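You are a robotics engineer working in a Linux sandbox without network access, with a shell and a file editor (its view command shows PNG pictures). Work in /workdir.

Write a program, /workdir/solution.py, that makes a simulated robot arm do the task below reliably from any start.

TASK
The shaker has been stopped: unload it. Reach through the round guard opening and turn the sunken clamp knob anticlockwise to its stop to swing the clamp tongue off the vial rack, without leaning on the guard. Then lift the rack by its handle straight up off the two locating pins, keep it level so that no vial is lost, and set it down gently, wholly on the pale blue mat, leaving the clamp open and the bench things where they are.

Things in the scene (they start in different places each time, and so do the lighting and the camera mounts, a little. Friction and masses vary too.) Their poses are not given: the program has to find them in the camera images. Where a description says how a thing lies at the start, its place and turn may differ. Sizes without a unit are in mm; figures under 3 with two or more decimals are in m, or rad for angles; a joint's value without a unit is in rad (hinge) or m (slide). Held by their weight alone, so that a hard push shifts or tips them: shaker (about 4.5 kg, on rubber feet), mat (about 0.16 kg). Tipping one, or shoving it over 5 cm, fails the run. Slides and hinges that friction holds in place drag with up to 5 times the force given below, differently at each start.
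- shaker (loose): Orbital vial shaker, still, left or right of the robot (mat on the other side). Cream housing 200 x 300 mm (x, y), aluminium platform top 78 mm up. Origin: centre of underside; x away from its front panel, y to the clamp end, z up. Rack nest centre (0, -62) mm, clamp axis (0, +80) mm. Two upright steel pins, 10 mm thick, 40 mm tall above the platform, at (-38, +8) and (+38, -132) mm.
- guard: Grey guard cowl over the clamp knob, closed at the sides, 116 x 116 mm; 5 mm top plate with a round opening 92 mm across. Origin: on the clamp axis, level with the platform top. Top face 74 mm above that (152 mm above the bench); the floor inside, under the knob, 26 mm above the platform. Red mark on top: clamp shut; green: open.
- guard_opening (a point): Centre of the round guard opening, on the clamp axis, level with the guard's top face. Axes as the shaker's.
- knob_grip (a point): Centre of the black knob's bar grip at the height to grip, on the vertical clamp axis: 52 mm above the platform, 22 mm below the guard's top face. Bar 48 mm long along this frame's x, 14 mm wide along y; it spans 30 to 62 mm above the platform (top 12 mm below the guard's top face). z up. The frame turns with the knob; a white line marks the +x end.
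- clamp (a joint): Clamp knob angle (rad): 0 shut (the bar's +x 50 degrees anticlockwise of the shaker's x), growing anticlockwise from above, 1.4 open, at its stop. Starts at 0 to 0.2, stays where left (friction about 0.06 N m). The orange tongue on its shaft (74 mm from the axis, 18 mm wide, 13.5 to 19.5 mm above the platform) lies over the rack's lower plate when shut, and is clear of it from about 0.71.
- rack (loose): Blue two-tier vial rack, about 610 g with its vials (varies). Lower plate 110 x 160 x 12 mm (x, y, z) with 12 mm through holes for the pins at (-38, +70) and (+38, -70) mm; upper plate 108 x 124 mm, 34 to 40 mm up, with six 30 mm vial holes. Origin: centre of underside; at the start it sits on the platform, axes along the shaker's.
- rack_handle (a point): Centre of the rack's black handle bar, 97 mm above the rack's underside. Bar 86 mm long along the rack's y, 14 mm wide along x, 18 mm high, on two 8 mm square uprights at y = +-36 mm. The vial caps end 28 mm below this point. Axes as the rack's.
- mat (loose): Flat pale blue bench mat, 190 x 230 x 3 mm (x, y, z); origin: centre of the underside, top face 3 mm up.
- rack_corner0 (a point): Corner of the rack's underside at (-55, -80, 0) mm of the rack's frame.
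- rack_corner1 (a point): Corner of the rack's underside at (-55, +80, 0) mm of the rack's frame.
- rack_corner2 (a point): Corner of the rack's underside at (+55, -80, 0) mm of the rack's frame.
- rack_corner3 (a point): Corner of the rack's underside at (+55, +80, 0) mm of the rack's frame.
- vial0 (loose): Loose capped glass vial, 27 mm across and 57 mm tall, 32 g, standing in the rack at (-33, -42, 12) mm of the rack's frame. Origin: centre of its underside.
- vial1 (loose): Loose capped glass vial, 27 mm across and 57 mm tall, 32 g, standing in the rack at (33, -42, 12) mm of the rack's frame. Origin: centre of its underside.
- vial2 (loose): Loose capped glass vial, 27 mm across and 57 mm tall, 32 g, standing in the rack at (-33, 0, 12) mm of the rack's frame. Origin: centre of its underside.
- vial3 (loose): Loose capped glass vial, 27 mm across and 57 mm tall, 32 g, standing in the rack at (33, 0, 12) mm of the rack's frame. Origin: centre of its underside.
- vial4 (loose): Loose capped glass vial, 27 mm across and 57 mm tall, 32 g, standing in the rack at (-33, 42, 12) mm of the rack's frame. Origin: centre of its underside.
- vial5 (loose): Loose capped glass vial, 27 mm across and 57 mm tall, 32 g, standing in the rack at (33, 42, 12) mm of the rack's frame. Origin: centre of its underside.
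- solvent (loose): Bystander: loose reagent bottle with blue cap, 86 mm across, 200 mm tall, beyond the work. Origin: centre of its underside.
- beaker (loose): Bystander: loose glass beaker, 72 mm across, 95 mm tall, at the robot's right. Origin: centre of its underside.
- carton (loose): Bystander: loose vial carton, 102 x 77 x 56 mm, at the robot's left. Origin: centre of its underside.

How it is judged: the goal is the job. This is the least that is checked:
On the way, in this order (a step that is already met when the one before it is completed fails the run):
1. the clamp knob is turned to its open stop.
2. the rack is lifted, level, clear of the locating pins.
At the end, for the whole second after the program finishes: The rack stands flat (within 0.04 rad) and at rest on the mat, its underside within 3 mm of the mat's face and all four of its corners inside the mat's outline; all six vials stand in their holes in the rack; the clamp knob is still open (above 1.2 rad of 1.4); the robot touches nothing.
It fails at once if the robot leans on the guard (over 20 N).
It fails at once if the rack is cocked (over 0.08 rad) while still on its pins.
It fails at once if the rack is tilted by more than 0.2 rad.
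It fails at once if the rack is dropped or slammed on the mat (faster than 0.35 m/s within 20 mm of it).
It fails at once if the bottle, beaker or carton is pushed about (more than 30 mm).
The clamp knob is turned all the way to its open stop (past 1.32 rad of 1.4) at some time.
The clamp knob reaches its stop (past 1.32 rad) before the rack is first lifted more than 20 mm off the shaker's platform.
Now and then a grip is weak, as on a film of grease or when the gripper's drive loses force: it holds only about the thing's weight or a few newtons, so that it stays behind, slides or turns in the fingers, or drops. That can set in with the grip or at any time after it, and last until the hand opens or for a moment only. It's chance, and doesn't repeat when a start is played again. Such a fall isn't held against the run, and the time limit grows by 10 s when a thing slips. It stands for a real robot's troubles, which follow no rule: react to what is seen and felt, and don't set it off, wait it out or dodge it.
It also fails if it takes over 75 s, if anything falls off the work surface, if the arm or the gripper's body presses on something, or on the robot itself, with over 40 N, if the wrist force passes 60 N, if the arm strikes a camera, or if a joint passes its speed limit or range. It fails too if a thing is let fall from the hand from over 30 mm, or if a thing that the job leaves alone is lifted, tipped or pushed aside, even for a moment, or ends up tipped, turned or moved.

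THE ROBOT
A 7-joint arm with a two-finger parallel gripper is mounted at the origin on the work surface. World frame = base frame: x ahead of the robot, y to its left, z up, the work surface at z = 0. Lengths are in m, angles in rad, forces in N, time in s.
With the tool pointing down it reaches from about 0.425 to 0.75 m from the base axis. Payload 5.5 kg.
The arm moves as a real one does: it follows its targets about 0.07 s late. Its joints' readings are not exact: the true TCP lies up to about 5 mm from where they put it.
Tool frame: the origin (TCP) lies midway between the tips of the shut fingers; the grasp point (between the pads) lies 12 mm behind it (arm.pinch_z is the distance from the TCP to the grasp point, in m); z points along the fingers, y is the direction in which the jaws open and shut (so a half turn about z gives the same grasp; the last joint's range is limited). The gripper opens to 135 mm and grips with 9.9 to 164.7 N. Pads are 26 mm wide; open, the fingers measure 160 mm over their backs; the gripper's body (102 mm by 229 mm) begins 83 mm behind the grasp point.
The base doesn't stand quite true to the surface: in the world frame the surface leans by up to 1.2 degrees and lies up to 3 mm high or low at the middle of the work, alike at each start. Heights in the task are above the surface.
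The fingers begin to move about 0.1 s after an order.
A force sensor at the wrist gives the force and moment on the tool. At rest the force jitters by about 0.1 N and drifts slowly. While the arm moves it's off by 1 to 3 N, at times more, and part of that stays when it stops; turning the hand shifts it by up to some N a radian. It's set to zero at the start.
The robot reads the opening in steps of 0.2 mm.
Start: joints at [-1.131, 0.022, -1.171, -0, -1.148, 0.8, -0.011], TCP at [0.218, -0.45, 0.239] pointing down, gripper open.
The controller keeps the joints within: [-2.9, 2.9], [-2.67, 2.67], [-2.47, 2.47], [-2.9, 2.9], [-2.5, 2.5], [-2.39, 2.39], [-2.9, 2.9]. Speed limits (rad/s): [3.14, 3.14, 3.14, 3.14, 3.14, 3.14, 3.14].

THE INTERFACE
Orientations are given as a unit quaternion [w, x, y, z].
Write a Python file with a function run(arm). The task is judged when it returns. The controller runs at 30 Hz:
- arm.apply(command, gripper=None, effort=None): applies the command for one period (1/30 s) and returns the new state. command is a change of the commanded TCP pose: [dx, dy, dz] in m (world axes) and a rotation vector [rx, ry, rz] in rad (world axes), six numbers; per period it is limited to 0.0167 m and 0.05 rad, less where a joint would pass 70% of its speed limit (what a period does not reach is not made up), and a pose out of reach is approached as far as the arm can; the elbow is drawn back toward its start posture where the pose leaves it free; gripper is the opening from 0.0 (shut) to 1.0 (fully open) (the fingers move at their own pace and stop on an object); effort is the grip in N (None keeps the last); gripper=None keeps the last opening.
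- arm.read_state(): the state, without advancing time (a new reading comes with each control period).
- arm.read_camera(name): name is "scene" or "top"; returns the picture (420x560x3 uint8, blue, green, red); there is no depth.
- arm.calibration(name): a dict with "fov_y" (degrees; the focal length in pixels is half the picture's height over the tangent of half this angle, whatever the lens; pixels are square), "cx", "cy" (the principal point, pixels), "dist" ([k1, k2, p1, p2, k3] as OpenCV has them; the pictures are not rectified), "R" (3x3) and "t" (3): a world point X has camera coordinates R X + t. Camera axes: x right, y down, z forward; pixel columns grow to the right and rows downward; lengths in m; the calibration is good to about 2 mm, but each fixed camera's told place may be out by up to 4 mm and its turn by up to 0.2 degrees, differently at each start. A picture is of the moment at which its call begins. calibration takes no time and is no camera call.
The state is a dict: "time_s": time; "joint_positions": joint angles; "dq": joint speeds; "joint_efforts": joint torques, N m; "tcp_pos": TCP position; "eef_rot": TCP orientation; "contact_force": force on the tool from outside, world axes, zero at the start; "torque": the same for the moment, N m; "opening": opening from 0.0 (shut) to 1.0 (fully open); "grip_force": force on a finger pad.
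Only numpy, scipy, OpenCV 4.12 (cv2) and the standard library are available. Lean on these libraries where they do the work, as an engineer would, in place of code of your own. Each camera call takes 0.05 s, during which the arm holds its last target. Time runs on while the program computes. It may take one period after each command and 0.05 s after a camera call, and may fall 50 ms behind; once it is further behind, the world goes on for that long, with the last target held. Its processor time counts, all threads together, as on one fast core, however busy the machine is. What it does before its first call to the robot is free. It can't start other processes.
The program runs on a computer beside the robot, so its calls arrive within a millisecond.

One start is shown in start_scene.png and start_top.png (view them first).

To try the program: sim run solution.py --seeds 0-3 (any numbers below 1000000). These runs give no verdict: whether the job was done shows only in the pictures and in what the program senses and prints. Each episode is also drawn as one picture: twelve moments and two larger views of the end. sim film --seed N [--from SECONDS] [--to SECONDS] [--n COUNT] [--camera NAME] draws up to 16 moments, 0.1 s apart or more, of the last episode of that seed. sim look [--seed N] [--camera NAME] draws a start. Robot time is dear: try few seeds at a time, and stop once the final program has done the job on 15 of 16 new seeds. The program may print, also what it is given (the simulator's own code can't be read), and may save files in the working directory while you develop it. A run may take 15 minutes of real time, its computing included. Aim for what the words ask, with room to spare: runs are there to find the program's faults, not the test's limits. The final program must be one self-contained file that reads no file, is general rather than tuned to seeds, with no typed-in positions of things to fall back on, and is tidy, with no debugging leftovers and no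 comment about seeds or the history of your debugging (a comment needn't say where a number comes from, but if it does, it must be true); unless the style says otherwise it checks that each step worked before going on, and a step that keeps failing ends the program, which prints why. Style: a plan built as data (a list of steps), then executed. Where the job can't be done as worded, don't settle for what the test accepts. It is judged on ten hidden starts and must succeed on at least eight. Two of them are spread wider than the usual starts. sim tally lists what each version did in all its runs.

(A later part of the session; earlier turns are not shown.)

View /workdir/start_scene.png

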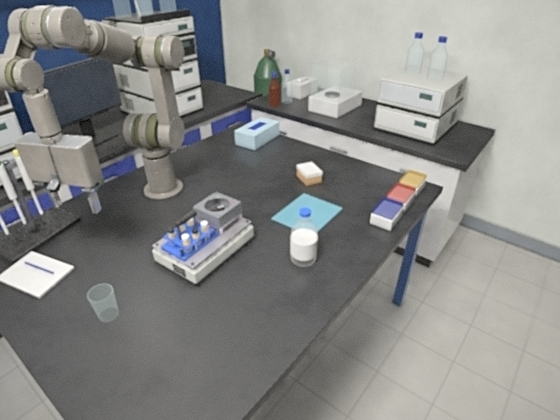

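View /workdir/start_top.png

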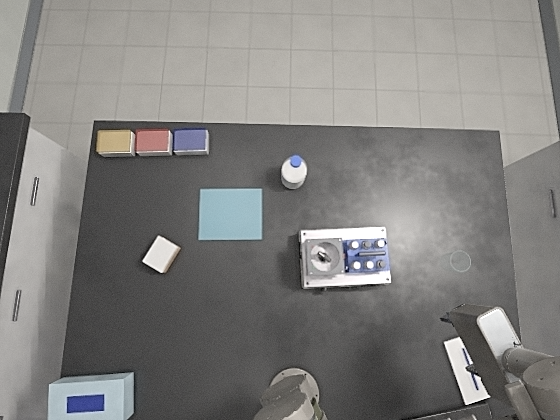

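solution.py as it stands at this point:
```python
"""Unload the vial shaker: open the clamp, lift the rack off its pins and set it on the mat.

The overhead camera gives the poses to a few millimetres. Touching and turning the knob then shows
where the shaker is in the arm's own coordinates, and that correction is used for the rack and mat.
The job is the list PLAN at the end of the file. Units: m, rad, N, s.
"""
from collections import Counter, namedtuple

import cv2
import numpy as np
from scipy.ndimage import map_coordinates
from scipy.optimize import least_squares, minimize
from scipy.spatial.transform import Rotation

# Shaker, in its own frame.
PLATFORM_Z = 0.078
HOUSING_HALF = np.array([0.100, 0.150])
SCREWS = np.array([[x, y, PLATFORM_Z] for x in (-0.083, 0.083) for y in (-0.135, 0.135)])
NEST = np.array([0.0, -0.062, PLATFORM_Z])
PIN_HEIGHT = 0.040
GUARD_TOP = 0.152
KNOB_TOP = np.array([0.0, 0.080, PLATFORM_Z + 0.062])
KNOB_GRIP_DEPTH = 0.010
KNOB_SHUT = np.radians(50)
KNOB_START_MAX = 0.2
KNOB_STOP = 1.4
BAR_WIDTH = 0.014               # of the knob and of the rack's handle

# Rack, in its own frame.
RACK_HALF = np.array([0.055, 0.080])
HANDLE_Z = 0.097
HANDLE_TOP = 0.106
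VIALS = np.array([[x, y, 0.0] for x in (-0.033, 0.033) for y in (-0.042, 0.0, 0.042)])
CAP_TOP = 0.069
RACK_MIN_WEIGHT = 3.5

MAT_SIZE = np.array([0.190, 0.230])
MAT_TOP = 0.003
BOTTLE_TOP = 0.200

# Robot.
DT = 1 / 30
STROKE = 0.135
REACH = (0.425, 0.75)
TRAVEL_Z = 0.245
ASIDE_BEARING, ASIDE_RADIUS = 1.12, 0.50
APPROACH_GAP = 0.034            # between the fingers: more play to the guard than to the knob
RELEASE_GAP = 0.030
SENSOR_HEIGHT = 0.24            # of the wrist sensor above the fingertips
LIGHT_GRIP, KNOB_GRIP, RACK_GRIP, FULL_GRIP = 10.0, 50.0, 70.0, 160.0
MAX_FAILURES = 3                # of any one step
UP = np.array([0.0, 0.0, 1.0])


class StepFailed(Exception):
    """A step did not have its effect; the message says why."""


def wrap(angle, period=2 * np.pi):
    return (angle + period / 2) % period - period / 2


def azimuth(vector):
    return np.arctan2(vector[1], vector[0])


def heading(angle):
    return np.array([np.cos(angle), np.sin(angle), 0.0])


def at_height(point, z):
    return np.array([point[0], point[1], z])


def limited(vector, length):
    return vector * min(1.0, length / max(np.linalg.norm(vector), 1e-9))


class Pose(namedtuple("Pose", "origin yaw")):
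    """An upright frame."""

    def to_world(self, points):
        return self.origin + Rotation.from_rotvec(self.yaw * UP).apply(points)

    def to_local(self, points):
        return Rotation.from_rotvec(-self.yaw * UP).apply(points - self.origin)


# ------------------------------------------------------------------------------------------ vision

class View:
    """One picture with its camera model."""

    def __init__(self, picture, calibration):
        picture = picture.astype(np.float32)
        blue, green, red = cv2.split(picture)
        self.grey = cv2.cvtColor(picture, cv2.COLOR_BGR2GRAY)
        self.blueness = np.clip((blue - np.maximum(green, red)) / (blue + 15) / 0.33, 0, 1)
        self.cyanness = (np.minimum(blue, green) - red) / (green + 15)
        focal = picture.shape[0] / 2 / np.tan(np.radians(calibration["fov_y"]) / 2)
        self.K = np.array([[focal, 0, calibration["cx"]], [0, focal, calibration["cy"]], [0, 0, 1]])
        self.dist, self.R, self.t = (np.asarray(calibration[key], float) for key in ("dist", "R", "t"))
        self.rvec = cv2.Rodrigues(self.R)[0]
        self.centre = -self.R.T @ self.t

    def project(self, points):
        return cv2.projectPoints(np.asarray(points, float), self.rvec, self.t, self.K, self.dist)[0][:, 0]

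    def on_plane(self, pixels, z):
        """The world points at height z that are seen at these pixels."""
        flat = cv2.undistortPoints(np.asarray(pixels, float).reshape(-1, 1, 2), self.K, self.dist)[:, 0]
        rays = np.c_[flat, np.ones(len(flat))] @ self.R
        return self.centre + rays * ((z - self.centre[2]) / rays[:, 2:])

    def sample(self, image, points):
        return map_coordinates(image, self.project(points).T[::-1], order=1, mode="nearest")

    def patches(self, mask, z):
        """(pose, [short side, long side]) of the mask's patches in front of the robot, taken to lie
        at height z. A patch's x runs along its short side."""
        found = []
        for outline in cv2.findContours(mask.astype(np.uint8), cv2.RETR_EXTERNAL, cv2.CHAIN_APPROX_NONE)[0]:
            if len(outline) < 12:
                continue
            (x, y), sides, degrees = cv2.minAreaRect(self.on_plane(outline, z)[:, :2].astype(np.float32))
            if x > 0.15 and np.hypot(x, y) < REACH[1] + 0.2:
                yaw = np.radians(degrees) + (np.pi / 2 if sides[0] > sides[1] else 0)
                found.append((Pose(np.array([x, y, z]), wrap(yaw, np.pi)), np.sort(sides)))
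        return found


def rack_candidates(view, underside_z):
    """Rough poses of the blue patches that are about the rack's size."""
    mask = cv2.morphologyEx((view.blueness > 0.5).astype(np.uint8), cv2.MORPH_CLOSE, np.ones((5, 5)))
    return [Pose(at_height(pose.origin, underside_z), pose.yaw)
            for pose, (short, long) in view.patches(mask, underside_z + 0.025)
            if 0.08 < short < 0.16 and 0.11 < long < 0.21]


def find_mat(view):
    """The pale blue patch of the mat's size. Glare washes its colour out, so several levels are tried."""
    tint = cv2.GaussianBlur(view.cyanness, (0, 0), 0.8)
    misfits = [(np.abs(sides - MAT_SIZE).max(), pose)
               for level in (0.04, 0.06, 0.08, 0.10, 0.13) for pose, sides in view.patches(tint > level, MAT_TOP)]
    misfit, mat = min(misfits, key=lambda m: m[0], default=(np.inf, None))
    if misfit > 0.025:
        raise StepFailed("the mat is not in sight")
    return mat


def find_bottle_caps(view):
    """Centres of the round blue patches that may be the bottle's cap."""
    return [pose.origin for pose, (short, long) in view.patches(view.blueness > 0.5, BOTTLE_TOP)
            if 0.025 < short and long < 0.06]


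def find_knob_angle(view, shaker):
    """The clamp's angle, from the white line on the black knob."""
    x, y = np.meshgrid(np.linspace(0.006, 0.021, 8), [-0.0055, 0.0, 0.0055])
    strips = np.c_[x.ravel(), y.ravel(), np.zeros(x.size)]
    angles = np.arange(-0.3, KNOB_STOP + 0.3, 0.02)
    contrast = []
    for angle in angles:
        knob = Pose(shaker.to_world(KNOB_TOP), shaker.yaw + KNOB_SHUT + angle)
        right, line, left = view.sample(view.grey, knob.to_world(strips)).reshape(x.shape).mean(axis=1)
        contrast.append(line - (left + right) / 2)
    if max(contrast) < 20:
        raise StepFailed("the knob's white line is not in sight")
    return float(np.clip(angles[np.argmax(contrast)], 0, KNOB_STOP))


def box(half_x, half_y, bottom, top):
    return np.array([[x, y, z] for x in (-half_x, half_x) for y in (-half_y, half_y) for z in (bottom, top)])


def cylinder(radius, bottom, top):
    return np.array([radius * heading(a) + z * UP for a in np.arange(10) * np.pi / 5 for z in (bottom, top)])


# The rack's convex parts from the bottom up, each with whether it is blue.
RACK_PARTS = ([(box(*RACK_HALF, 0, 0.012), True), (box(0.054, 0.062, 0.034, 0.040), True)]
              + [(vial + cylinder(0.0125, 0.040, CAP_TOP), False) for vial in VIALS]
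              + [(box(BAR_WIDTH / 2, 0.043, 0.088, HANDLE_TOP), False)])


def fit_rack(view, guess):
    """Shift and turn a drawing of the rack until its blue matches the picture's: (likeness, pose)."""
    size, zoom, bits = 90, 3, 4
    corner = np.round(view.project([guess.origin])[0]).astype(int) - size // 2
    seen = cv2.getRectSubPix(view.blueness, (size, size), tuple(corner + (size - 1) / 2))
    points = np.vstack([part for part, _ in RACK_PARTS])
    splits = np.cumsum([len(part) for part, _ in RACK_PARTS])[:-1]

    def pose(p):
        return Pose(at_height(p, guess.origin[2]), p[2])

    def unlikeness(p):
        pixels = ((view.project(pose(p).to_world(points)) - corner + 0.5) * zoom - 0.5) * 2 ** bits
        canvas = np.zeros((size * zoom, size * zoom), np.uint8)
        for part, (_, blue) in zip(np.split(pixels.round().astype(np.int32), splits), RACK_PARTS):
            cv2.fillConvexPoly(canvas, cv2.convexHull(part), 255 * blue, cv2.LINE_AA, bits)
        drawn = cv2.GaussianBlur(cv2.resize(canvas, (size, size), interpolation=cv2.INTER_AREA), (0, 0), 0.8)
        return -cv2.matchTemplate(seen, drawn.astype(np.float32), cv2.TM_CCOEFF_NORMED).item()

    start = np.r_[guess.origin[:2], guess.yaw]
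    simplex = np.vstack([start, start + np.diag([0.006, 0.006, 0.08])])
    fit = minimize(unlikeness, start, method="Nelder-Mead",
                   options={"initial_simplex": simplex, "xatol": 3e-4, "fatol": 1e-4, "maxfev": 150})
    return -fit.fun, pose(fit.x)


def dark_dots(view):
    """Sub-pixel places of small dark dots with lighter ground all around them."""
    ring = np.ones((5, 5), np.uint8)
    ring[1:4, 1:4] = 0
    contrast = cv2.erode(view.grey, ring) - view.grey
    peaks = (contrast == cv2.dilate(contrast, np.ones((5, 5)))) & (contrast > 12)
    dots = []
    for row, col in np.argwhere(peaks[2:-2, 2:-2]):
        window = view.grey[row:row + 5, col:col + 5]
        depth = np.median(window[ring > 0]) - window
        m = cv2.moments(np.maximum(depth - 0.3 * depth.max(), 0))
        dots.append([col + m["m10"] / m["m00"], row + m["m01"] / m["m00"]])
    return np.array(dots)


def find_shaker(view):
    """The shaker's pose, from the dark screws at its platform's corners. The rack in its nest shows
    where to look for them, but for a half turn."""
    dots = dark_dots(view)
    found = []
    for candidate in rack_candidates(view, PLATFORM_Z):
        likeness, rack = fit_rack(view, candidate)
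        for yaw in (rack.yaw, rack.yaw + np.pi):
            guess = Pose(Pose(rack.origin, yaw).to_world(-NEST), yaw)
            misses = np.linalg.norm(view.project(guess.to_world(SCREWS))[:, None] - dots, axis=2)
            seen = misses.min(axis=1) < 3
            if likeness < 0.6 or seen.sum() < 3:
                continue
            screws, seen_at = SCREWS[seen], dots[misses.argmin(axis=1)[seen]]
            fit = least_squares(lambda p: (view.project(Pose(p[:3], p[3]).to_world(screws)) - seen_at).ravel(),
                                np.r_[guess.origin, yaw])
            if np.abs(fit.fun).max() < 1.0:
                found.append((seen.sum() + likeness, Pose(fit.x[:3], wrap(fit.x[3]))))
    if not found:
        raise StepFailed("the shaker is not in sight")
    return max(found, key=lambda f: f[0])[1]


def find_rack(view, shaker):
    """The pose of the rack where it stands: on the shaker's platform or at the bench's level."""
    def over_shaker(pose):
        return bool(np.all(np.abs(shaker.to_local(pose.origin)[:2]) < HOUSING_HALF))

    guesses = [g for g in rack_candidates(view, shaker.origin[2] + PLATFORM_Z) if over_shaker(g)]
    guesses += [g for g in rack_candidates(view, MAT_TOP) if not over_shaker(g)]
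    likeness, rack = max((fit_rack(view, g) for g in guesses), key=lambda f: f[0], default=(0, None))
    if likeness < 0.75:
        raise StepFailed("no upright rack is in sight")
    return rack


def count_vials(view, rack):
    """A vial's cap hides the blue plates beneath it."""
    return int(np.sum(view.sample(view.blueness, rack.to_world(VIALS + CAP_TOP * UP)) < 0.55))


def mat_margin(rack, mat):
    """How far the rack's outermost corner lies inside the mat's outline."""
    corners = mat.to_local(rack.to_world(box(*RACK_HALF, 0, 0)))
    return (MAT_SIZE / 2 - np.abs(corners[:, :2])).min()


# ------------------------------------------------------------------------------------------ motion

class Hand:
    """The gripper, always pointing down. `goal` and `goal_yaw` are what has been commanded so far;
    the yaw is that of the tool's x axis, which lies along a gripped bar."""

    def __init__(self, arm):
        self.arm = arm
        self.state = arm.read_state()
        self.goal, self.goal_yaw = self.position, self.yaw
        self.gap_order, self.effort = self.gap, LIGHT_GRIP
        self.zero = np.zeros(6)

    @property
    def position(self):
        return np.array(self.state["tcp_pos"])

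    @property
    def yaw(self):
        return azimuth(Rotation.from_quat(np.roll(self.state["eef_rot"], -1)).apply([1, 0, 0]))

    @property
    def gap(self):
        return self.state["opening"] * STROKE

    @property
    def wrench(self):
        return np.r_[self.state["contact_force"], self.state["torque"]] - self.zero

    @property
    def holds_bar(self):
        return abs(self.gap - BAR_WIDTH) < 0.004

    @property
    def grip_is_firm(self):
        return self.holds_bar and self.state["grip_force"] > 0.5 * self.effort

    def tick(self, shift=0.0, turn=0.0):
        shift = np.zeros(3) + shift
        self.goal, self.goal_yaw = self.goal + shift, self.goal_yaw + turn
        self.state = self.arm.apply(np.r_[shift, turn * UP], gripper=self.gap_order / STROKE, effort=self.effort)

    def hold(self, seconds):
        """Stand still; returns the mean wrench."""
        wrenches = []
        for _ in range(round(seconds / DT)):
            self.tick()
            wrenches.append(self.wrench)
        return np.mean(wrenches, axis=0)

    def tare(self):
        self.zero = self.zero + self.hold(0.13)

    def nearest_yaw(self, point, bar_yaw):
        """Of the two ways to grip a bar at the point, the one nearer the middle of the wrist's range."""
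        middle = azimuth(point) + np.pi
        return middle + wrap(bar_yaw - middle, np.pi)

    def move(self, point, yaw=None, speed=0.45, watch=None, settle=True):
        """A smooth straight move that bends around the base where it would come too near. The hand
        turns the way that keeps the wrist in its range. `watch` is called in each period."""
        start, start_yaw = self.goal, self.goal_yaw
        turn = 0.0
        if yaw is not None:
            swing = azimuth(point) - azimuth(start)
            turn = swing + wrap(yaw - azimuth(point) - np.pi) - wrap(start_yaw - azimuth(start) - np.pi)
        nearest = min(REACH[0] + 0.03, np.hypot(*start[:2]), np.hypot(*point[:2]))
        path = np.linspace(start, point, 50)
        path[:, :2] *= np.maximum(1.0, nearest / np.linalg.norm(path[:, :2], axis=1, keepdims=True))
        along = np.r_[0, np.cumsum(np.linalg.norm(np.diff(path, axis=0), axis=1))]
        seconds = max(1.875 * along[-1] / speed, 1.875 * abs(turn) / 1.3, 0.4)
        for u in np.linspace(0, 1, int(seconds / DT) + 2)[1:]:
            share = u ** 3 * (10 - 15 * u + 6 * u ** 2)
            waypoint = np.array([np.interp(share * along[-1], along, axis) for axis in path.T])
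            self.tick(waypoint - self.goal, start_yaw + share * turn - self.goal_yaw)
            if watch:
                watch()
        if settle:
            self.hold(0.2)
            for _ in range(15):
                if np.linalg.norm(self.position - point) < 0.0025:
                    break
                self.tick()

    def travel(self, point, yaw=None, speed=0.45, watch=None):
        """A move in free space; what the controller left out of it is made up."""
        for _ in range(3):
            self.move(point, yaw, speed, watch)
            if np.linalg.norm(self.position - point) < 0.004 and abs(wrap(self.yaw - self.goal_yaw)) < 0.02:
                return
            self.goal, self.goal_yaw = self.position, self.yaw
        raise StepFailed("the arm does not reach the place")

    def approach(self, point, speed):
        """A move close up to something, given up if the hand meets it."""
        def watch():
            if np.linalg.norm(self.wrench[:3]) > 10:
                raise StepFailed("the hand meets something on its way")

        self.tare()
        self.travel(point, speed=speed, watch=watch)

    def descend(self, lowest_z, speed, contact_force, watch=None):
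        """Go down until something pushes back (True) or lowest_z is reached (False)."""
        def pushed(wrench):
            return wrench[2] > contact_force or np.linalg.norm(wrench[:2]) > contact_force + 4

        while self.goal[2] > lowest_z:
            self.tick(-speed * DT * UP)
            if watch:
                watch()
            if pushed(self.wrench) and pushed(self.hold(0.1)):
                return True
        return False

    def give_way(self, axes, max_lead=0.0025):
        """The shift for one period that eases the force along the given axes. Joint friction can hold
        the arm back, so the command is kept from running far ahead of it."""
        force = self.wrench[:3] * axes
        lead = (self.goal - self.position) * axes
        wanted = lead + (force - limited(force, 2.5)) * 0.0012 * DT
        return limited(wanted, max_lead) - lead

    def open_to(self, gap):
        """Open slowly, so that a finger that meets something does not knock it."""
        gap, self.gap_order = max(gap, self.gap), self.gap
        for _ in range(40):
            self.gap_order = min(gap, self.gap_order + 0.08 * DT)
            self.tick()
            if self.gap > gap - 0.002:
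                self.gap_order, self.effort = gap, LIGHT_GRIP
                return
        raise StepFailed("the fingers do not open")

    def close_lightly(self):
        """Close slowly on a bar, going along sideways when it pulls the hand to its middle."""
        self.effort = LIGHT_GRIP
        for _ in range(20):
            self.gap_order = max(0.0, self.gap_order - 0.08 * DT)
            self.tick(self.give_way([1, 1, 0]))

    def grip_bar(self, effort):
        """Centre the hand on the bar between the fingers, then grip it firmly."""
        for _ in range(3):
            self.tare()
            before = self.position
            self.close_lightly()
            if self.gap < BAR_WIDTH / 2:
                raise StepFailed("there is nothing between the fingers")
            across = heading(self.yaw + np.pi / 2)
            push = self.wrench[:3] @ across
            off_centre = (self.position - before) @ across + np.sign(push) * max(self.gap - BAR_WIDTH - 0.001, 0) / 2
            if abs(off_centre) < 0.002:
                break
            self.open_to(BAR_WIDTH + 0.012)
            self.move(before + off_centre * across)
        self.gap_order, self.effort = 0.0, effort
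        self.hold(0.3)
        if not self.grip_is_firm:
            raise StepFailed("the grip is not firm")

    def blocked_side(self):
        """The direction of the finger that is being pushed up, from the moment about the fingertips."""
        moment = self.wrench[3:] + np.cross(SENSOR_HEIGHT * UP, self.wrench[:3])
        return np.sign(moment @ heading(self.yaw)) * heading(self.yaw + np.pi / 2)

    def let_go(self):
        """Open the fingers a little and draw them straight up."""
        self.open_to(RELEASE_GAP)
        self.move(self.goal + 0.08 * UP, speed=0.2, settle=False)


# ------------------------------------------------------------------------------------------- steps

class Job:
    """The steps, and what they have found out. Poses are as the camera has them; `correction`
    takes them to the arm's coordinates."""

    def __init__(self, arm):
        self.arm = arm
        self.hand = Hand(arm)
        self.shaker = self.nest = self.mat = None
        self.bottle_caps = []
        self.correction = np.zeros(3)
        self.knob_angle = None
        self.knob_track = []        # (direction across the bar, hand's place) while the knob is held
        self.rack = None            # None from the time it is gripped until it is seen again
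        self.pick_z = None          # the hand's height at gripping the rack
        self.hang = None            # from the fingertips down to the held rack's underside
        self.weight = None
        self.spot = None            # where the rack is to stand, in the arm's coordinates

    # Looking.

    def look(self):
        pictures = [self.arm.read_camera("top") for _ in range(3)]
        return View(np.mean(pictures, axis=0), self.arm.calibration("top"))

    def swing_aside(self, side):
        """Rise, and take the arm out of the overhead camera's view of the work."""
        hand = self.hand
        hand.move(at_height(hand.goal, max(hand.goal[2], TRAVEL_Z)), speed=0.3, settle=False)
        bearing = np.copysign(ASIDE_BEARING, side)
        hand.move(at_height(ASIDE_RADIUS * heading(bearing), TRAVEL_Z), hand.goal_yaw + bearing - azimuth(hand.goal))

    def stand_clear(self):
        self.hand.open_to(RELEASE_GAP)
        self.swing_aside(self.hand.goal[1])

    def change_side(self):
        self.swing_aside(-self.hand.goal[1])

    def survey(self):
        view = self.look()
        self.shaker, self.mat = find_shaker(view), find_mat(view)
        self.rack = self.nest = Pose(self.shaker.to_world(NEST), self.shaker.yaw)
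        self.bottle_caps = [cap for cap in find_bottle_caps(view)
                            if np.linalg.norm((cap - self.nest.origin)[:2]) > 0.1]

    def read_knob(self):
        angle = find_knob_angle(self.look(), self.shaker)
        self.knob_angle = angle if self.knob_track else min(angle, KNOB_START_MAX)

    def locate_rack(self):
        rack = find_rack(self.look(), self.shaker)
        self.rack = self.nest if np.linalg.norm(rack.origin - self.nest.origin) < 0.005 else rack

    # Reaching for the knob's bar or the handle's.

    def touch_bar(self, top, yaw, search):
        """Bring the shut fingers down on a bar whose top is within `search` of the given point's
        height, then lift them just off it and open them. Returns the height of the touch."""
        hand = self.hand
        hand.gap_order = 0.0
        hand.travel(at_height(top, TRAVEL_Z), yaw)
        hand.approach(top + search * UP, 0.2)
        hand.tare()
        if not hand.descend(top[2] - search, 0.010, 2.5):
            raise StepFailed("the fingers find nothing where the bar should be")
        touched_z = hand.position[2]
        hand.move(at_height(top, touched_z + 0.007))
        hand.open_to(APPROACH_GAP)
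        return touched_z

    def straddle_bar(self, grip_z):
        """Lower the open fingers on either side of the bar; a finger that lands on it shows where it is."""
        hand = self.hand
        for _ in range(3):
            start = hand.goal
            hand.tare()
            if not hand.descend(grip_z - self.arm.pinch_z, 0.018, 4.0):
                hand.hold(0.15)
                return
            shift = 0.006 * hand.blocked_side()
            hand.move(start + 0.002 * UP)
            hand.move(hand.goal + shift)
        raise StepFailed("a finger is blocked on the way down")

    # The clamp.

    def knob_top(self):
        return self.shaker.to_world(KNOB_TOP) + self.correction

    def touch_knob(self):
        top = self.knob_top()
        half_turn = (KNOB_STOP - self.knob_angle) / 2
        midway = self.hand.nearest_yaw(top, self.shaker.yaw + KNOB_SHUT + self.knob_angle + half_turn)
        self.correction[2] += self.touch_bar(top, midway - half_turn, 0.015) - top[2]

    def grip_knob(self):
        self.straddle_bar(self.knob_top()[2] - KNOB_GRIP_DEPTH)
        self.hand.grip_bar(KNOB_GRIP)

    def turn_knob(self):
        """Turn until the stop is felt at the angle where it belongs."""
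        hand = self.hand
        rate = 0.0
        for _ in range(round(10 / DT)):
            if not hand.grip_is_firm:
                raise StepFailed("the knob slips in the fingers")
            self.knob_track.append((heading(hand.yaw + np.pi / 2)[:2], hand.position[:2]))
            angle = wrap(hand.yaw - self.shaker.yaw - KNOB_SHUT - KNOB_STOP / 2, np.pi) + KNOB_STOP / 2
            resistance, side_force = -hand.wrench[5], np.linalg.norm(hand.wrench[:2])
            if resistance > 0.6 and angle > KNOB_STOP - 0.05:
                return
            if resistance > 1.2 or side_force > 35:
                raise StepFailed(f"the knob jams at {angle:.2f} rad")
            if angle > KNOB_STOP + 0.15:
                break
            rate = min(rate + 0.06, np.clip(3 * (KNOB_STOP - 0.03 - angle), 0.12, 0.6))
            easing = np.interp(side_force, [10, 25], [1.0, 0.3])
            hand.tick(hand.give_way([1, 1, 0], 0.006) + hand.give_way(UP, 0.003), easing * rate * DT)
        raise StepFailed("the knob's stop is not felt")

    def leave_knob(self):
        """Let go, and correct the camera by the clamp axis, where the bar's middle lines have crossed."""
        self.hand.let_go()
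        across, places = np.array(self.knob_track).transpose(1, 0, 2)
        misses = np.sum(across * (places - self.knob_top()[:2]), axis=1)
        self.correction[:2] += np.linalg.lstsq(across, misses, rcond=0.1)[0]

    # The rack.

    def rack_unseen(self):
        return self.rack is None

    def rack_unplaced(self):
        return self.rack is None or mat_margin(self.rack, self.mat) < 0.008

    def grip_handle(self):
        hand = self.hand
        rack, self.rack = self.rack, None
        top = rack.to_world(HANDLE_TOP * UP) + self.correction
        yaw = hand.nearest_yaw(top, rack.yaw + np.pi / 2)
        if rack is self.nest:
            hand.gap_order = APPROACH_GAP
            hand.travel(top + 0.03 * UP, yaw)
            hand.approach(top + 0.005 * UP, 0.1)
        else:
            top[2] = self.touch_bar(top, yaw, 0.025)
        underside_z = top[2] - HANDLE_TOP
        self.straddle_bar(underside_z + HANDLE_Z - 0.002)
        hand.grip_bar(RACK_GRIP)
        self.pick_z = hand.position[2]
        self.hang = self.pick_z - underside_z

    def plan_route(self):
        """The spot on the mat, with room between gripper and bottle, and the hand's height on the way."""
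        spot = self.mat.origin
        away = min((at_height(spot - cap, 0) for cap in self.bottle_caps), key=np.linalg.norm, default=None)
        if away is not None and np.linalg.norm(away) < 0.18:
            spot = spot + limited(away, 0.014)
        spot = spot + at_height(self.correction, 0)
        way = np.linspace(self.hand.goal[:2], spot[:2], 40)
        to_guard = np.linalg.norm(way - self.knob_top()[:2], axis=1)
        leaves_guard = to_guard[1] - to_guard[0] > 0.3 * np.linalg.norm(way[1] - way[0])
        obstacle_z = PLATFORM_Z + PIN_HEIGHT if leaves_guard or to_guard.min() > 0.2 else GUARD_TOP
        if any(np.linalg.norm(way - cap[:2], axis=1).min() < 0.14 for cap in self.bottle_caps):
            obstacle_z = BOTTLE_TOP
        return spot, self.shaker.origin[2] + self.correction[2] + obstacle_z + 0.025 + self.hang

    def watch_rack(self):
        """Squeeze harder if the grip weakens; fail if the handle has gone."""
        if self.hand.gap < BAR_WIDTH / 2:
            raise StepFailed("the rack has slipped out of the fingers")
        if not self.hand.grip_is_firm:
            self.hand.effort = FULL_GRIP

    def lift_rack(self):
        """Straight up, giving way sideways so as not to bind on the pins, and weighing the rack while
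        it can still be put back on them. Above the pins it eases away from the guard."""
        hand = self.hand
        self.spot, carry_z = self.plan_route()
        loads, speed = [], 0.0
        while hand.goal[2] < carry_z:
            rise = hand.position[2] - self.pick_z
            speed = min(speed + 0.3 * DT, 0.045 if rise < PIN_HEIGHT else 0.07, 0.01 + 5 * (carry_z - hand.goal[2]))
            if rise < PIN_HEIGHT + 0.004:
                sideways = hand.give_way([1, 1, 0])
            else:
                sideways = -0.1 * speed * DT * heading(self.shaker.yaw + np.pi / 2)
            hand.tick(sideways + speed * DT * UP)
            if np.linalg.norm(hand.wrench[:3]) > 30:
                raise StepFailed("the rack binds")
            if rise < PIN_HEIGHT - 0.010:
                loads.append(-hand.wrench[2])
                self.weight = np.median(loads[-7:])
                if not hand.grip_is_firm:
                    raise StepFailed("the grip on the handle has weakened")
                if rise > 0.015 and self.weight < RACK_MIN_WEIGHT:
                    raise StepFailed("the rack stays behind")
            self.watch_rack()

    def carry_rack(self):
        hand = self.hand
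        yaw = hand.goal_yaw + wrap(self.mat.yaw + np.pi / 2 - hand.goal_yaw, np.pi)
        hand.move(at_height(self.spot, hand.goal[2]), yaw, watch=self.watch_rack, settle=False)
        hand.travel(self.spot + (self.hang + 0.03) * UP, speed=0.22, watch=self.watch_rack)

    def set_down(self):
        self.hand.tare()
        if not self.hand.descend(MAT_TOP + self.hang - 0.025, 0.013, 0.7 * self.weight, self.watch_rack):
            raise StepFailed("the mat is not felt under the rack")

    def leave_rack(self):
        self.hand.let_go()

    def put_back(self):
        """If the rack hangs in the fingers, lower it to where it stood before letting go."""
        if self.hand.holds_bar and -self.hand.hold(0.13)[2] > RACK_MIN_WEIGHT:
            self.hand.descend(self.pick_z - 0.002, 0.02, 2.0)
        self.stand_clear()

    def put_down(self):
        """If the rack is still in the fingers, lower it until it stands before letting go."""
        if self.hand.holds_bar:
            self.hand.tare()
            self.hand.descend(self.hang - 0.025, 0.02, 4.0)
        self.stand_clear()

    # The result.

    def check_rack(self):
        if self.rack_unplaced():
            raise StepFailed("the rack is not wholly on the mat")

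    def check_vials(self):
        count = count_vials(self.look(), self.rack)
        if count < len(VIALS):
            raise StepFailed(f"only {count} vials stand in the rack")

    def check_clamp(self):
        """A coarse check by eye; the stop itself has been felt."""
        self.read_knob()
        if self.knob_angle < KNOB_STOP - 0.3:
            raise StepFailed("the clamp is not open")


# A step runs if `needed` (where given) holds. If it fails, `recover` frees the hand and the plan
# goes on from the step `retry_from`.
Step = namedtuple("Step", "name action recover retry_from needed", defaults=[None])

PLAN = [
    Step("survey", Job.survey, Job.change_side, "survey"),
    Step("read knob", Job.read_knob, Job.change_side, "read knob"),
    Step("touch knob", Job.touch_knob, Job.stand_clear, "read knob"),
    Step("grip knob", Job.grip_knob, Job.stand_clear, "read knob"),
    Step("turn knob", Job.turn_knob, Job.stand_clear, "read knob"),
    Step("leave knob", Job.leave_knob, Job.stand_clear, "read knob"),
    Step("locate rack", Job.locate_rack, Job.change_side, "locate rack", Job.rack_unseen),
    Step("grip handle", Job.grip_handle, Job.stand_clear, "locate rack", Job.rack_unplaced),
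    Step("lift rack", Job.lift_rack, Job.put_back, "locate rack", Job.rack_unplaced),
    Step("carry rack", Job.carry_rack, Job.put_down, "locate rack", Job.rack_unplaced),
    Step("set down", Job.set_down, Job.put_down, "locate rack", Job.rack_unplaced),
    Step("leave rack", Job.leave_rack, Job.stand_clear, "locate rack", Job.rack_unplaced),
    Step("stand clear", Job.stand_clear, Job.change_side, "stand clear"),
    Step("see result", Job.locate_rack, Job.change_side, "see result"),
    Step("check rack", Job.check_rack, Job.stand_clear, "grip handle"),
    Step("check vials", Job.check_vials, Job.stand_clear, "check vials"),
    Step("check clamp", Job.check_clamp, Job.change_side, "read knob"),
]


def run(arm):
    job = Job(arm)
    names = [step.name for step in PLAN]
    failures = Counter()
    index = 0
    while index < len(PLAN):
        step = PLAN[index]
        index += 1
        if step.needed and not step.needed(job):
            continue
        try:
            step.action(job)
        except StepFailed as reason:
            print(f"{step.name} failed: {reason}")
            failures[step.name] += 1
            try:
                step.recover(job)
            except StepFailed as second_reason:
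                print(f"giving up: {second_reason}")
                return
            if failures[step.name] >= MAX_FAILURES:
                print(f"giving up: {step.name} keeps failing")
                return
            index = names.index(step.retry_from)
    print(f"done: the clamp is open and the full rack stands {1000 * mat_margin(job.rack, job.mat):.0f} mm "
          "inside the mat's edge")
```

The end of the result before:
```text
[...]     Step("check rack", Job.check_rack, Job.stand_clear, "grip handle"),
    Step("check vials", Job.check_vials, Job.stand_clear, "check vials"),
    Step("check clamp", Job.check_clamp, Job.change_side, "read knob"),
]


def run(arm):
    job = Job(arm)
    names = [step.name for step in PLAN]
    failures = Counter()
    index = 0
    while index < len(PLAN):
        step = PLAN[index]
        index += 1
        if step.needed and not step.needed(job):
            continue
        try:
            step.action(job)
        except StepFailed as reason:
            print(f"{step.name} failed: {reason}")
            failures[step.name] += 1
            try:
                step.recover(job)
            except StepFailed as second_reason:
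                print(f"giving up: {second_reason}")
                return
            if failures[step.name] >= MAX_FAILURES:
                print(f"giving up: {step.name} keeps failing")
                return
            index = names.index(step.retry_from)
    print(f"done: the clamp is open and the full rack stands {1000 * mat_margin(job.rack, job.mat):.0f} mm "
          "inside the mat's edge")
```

```bash
cd /workdir; python3 - <<'E'
s=open('solution.py').read()
def R(a,b):
    global s
    assert s.count(a)==1,a
    s=s.replace(a,b)
R('''    def nearest_yaw(self, point, bar_yaw):
        """Of the two ways to grip a bar at the point, the one nearer the middle of the wrist's range."""
        middle = azimuth(point) + np.pi
        return middle + wrap(bar_yaw - middle, np.pi)

''','')
R('''class Hand:
''','''def grip_yaw(bar_yaw, turn, start, end):
    """Of the two ways to grip a bar that is to be turned and taken from start to end, the one that
    keeps the wrist nearer the middle of its range."""
    middle = (azimuth(start) + azimuth(end)) / 2 + np.pi - turn / 2
    return middle + wrap(bar_yaw - middle, np.pi)


class Hand:
''')
R('''        half_turn = (KNOB_STOP - self.knob_angle) / 2
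        midway = self.hand.nearest_yaw(top, self.shaker.yaw + KNOB_SHUT + self.knob_angle + half_turn)
        self.correction[2] += self.touch_bar(top, midway - half_turn, 0.015) - top[2]
''','''        yaw = grip_yaw(self.shaker.yaw + KNOB_SHUT + self.knob_angle, KNOB_STOP - self.knob_angle, top, top)
        self.correction[2] += self.touch_bar(top, yaw, 0.015) - top[2]
''')
R("hand.nearest_yaw(top, rack.yaw + np.pi / 2)","grip_yaw(rack.yaw + np.pi / 2, wrap(self.mat.yaw - rack.yaw, np.pi), top, self.mat.origin)")
R("Centres of the round blue patches","Centres of the small blue patches")
open('solution.py','w').write(s)
E
sim run solution.py --seeds 200-207
```

```text
seed 200: ran (33.52 s, 0.64 s of it while the program computed)
  peaks (forces smoothed over 0.04 s; joint_speed as a share of its limit): {'wrist_N': 14.72, 'joint_speed': 0.31}
  printed:
    done: the clamp is open and the full rack stands 32 mm inside the mat's edge
seed 201: ran (36.6 s, 0.48 s of it while the program computed)
  peaks (forces smoothed over 0.04 s; joint_speed as a share of its limit): {'wrist_N': 13.68, 'joint_speed': 0.38}
  printed:
    done: the clamp is open and the full rack stands 32 mm inside the mat's edge
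seed 202: ran (36.76 s, 0.78 s of it while the program computed)
  peaks (forces smoothed over 0.04 s; joint_speed as a share of its limit): {'wrist_N': 15.09, 'joint_speed': 0.39}
  printed:
    done: the clamp is open and the full rack stands 31 mm inside the mat's edge
seed 203: ran (48.46 s, 0.96 s of it while the program computed)
  peaks (forces smoothed over 0.04 s; joint_speed as a share of its limit): {'wrist_N': 14.8, 'joint_speed': 0.39}
  printed:
    grip handle failed: the grip is not firm
    done: the clamp is open and the full rack stands 31 mm inside the mat's edge
seed 204: ran (34.02 s, 0.4 s of it while the program computed)
  peaks (forces smoothed over 0.04 s; joint_speed as a share of its limit): {'wrist_N': 28.41, 'joint_speed': 0.31}
  printed:
    done: the clamp is open and the full rack stands 31 mm inside the mat's edge
seed 205: ran (34.12 s, 0.53 s of it while the program computed)
  peaks (forces smoothed over 0.04 s; joint_speed as a share of its limit): {'wrist_N': 14.37, 'joint_speed': 0.31}
  printed:
    done: the clamp is open and the full rack stands 32 mm inside the mat's edge
seed 206: ran (37.07 s, 0.62 s of it while the program computed)
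  peaks (forces smoothed over 0.04 s; joint_speed as a share of its limit): {'wrist_N': 12.66, 'joint_speed': 0.39}
  printed:
    done: the clamp is open and the full rack stands 31 mm inside the mat's edge
seed 207: ran (38.6 s, 0.62 s of it while the program computed)
  peaks (forces smoothed over 0.04 s; joint_speed as a share of its limit): {'wrist_N': 16.69, 'joint_speed': 0.39}
  printed:
    done: the clamp is open and the full rack stands 31 mm inside the mat's edge
seed 200 drawn, picture: /workdir/pics/film_39_200.png
seed 201 drawn, picture: /workdir/pics/film_39_201.png
seed 202 drawn, picture: /workdir/pics/film_39_202.png
seed 203 drawn, picture: /workdir/pics/film_39_203.png
seed 204 drawn, picture: /workdir/pics/film_39_204.png
seed 205 drawn, picture: /workdir/pics/film_39_205.png
seed 206 drawn, picture: /workdir/pics/film_39_206.png
seed 207 drawn, picture: /workdir/pics/film_39_207.png
8 run
```

```bash
cd /workdir; sim run solution.py --seeds 208-215 | grep -v drawn; python3 - <<'E'
import cv2,glob,numpy as np
ims=[]
for s in range(200,216):
    im=cv2.imread(glob.glob(f'pics/film_*_{s}.png')[0])[675:,:600][140:340,110:500]
    im=cv2.resize(im,None,fx=1.27,fy=1.27,interpolation=cv2.INTER_CUBIC); cv2.putText(im,str(s),(5,245),0,.6,(0,255,255),2); ims.append(im)
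cv2.imwrite('m.png',np.vstack([np.hstack(ims[i:i+4]) for i in range(0,16,4)]))
E
sim tally
```

View /workdir/m.png

View /workdir/pics/film_39_203.png

```text
seed 208: ran (38.38 s, 0.7 s of it while the program computed)
  peaks (forces smoothed over 0.04 s; joint_speed as a share of its limit): {'wrist_N': 18.13, 'joint_speed': 0.39}
  printed:
    done: the clamp is open and the full rack stands 31 mm inside the mat's edge
seed 209: ran (33.03 s, 0.52 s of it while the program computed)
  peaks (forces smoothed over 0.04 s; joint_speed as a share of its limit): {'wrist_N': 25.92, 'joint_speed': 0.64}
  printed:
    done: the clamp is open and the full rack stands 32 mm inside the mat's edge
seed 210: ran (33.65 s, 0.63 s of it while the program computed)
  peaks (forces smoothed over 0.04 s; joint_speed as a share of its limit): {'wrist_N': 20.14, 'joint_speed': 0.69}
  printed:
    done: the clamp is open and the full rack stands 31 mm inside the mat's edge
seed 211: ran (38.46 s, 0.81 s of it while the program computed)
  peaks (forces smoothed over 0.04 s; joint_speed as a share of its limit): {'wrist_N': 17.43, 'joint_speed': 0.39}
  printed:
    done: the clamp is open and the full rack stands 30 mm inside the mat's edge
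seed 212: ran (32.82 s, 0.44 s of it while the program computed)
  peaks (forces smoothed over 0.04 s; joint_speed as a share of its limit): {'wrist_N': 14.36, 'joint_speed': 0.63}
  printed:
    done: the clamp is open and the full rack stands 29 mm inside the mat's edge
seed 213: ran (37.33 s, 0.45 s of it while the program computed)
  peaks (forces smoothed over 0.04 s; joint_speed as a share of its limit): {'wrist_N': 26.6, 'joint_speed': 0.58}
  printed:
    done: the clamp is open and the full rack stands 33 mm inside the mat's edge
seed 214: ran (34.98 s, 0.53 s of it while the program computed)
  peaks (forces smoothed over 0.04 s; joint_speed as a share of its limit): {'wrist_N': 17.75, 'joint_speed': 0.31}
  printed:
    done: the clamp is open and the full rack stands 33 mm inside the mat's edge
seed 215: ran (38.36 s, 0.44 s of it while the program computed)
  peaks (forces smoothed over 0.04 s; joint_speed as a share of its limit): {'wrist_N': 16.09, 'joint_speed': 0.39}
  printed:
    done: the clamp is open and the full rack stands 32 mm inside the mat's edge
8 run
version 1, probe.py: 2 runs, on seeds 0-1; peak wrist force 0 N, highest fall 0 mm, largest shift of a thing to be left alone 0 mm
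version 2, probe.py: 10 runs, on seeds 2-11; peak wrist force 0 N, highest fall 0 mm, largest shift of a thing to be left alone 0 mm
version 3, e.py: 2 runs, on seeds 0-1; peak wrist force 30 N, highest fall 5 mm, largest shift of a thing to be left alone 0 mm
version 4, dev.py: 4 runs, on seeds 2-5; peak wrist force 36 N, highest fall 3 mm, largest shift of a thing to be left alone 0 mm
version 5, dev.py: 8 runs, on seeds 6-13; peak wrist force 21 N, highest fall 3 mm, largest shift of a thing to be left alone 0 mm
version 6, dev20.py: 1 runs, on seeds 20; peak wrist force 37 N, highest fall 2 mm, largest shift of a thing to be left alone 0 mm
version 7, dev21.py: 1 runs, on seeds 21; peak wrist force 23 N, highest fall 720 mm, largest shift of a thing to be left alone 0 mm
version 8, dev22.py: 1 runs, on seeds 22; peak wrist force 21 N, highest fall 0 mm, largest shift of a thing to be left alone 0 mm
version 9, dev22.py: 1 runs, on seeds 22; peak wrist force 25 N, highest fall 2 mm, largest shift of a thing to be left alone 0 mm
version 10, dev21.py: 1 runs, on seeds 21; peak wrist force 17 N, highest fall 2 mm, largest shift of a thing to be left alone 0 mm
version 11, solution.py as it stands: 16 runs, on seeds 200-215; peak wrist force 28 N, highest fall 2 mm, largest shift of a thing to be left alone 0 mm
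```

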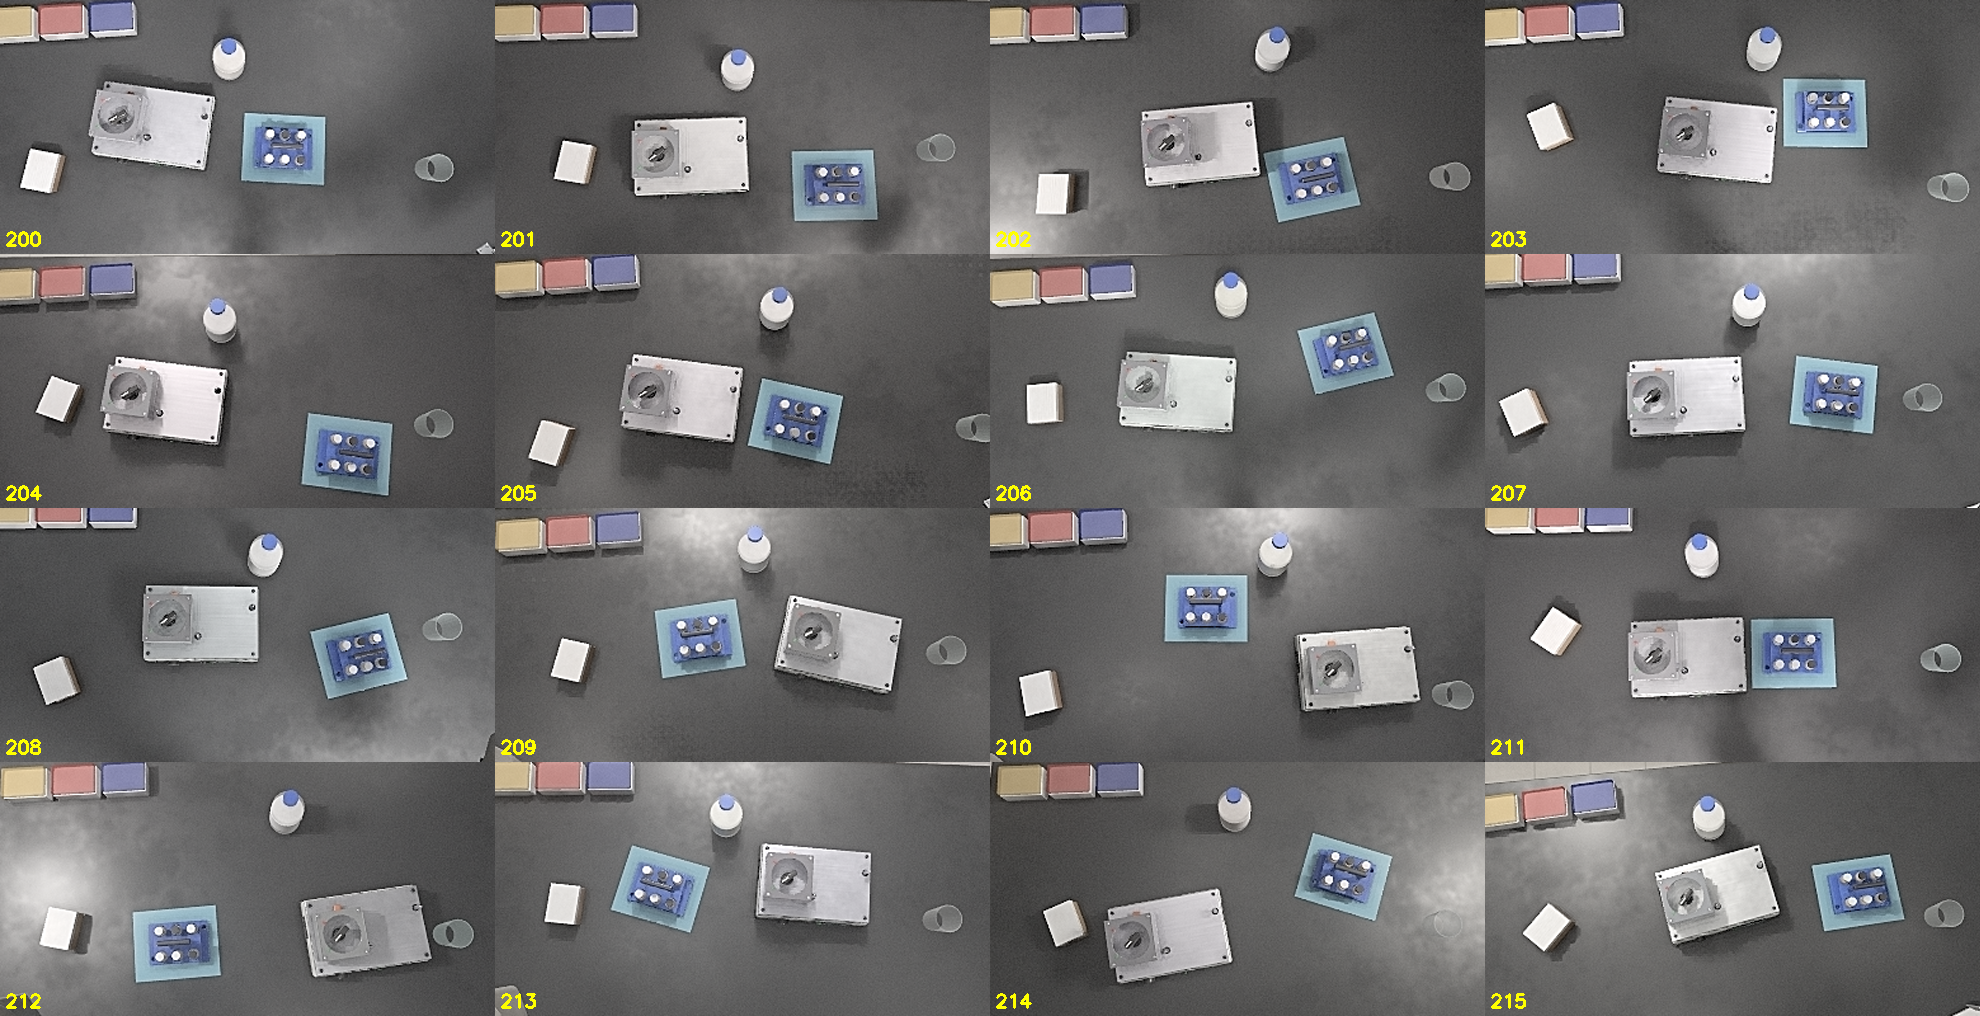

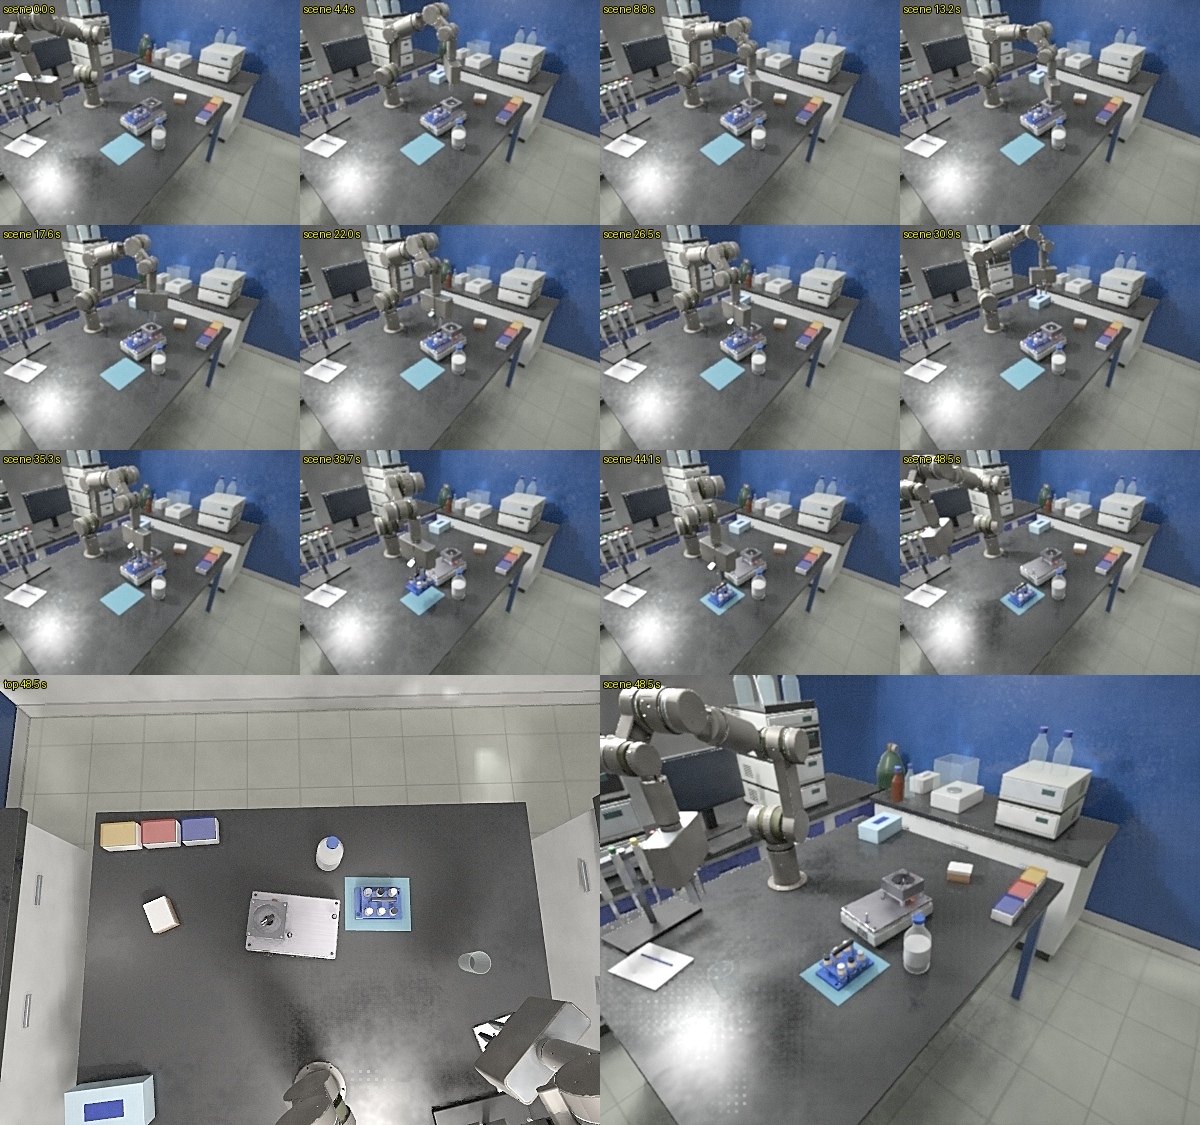

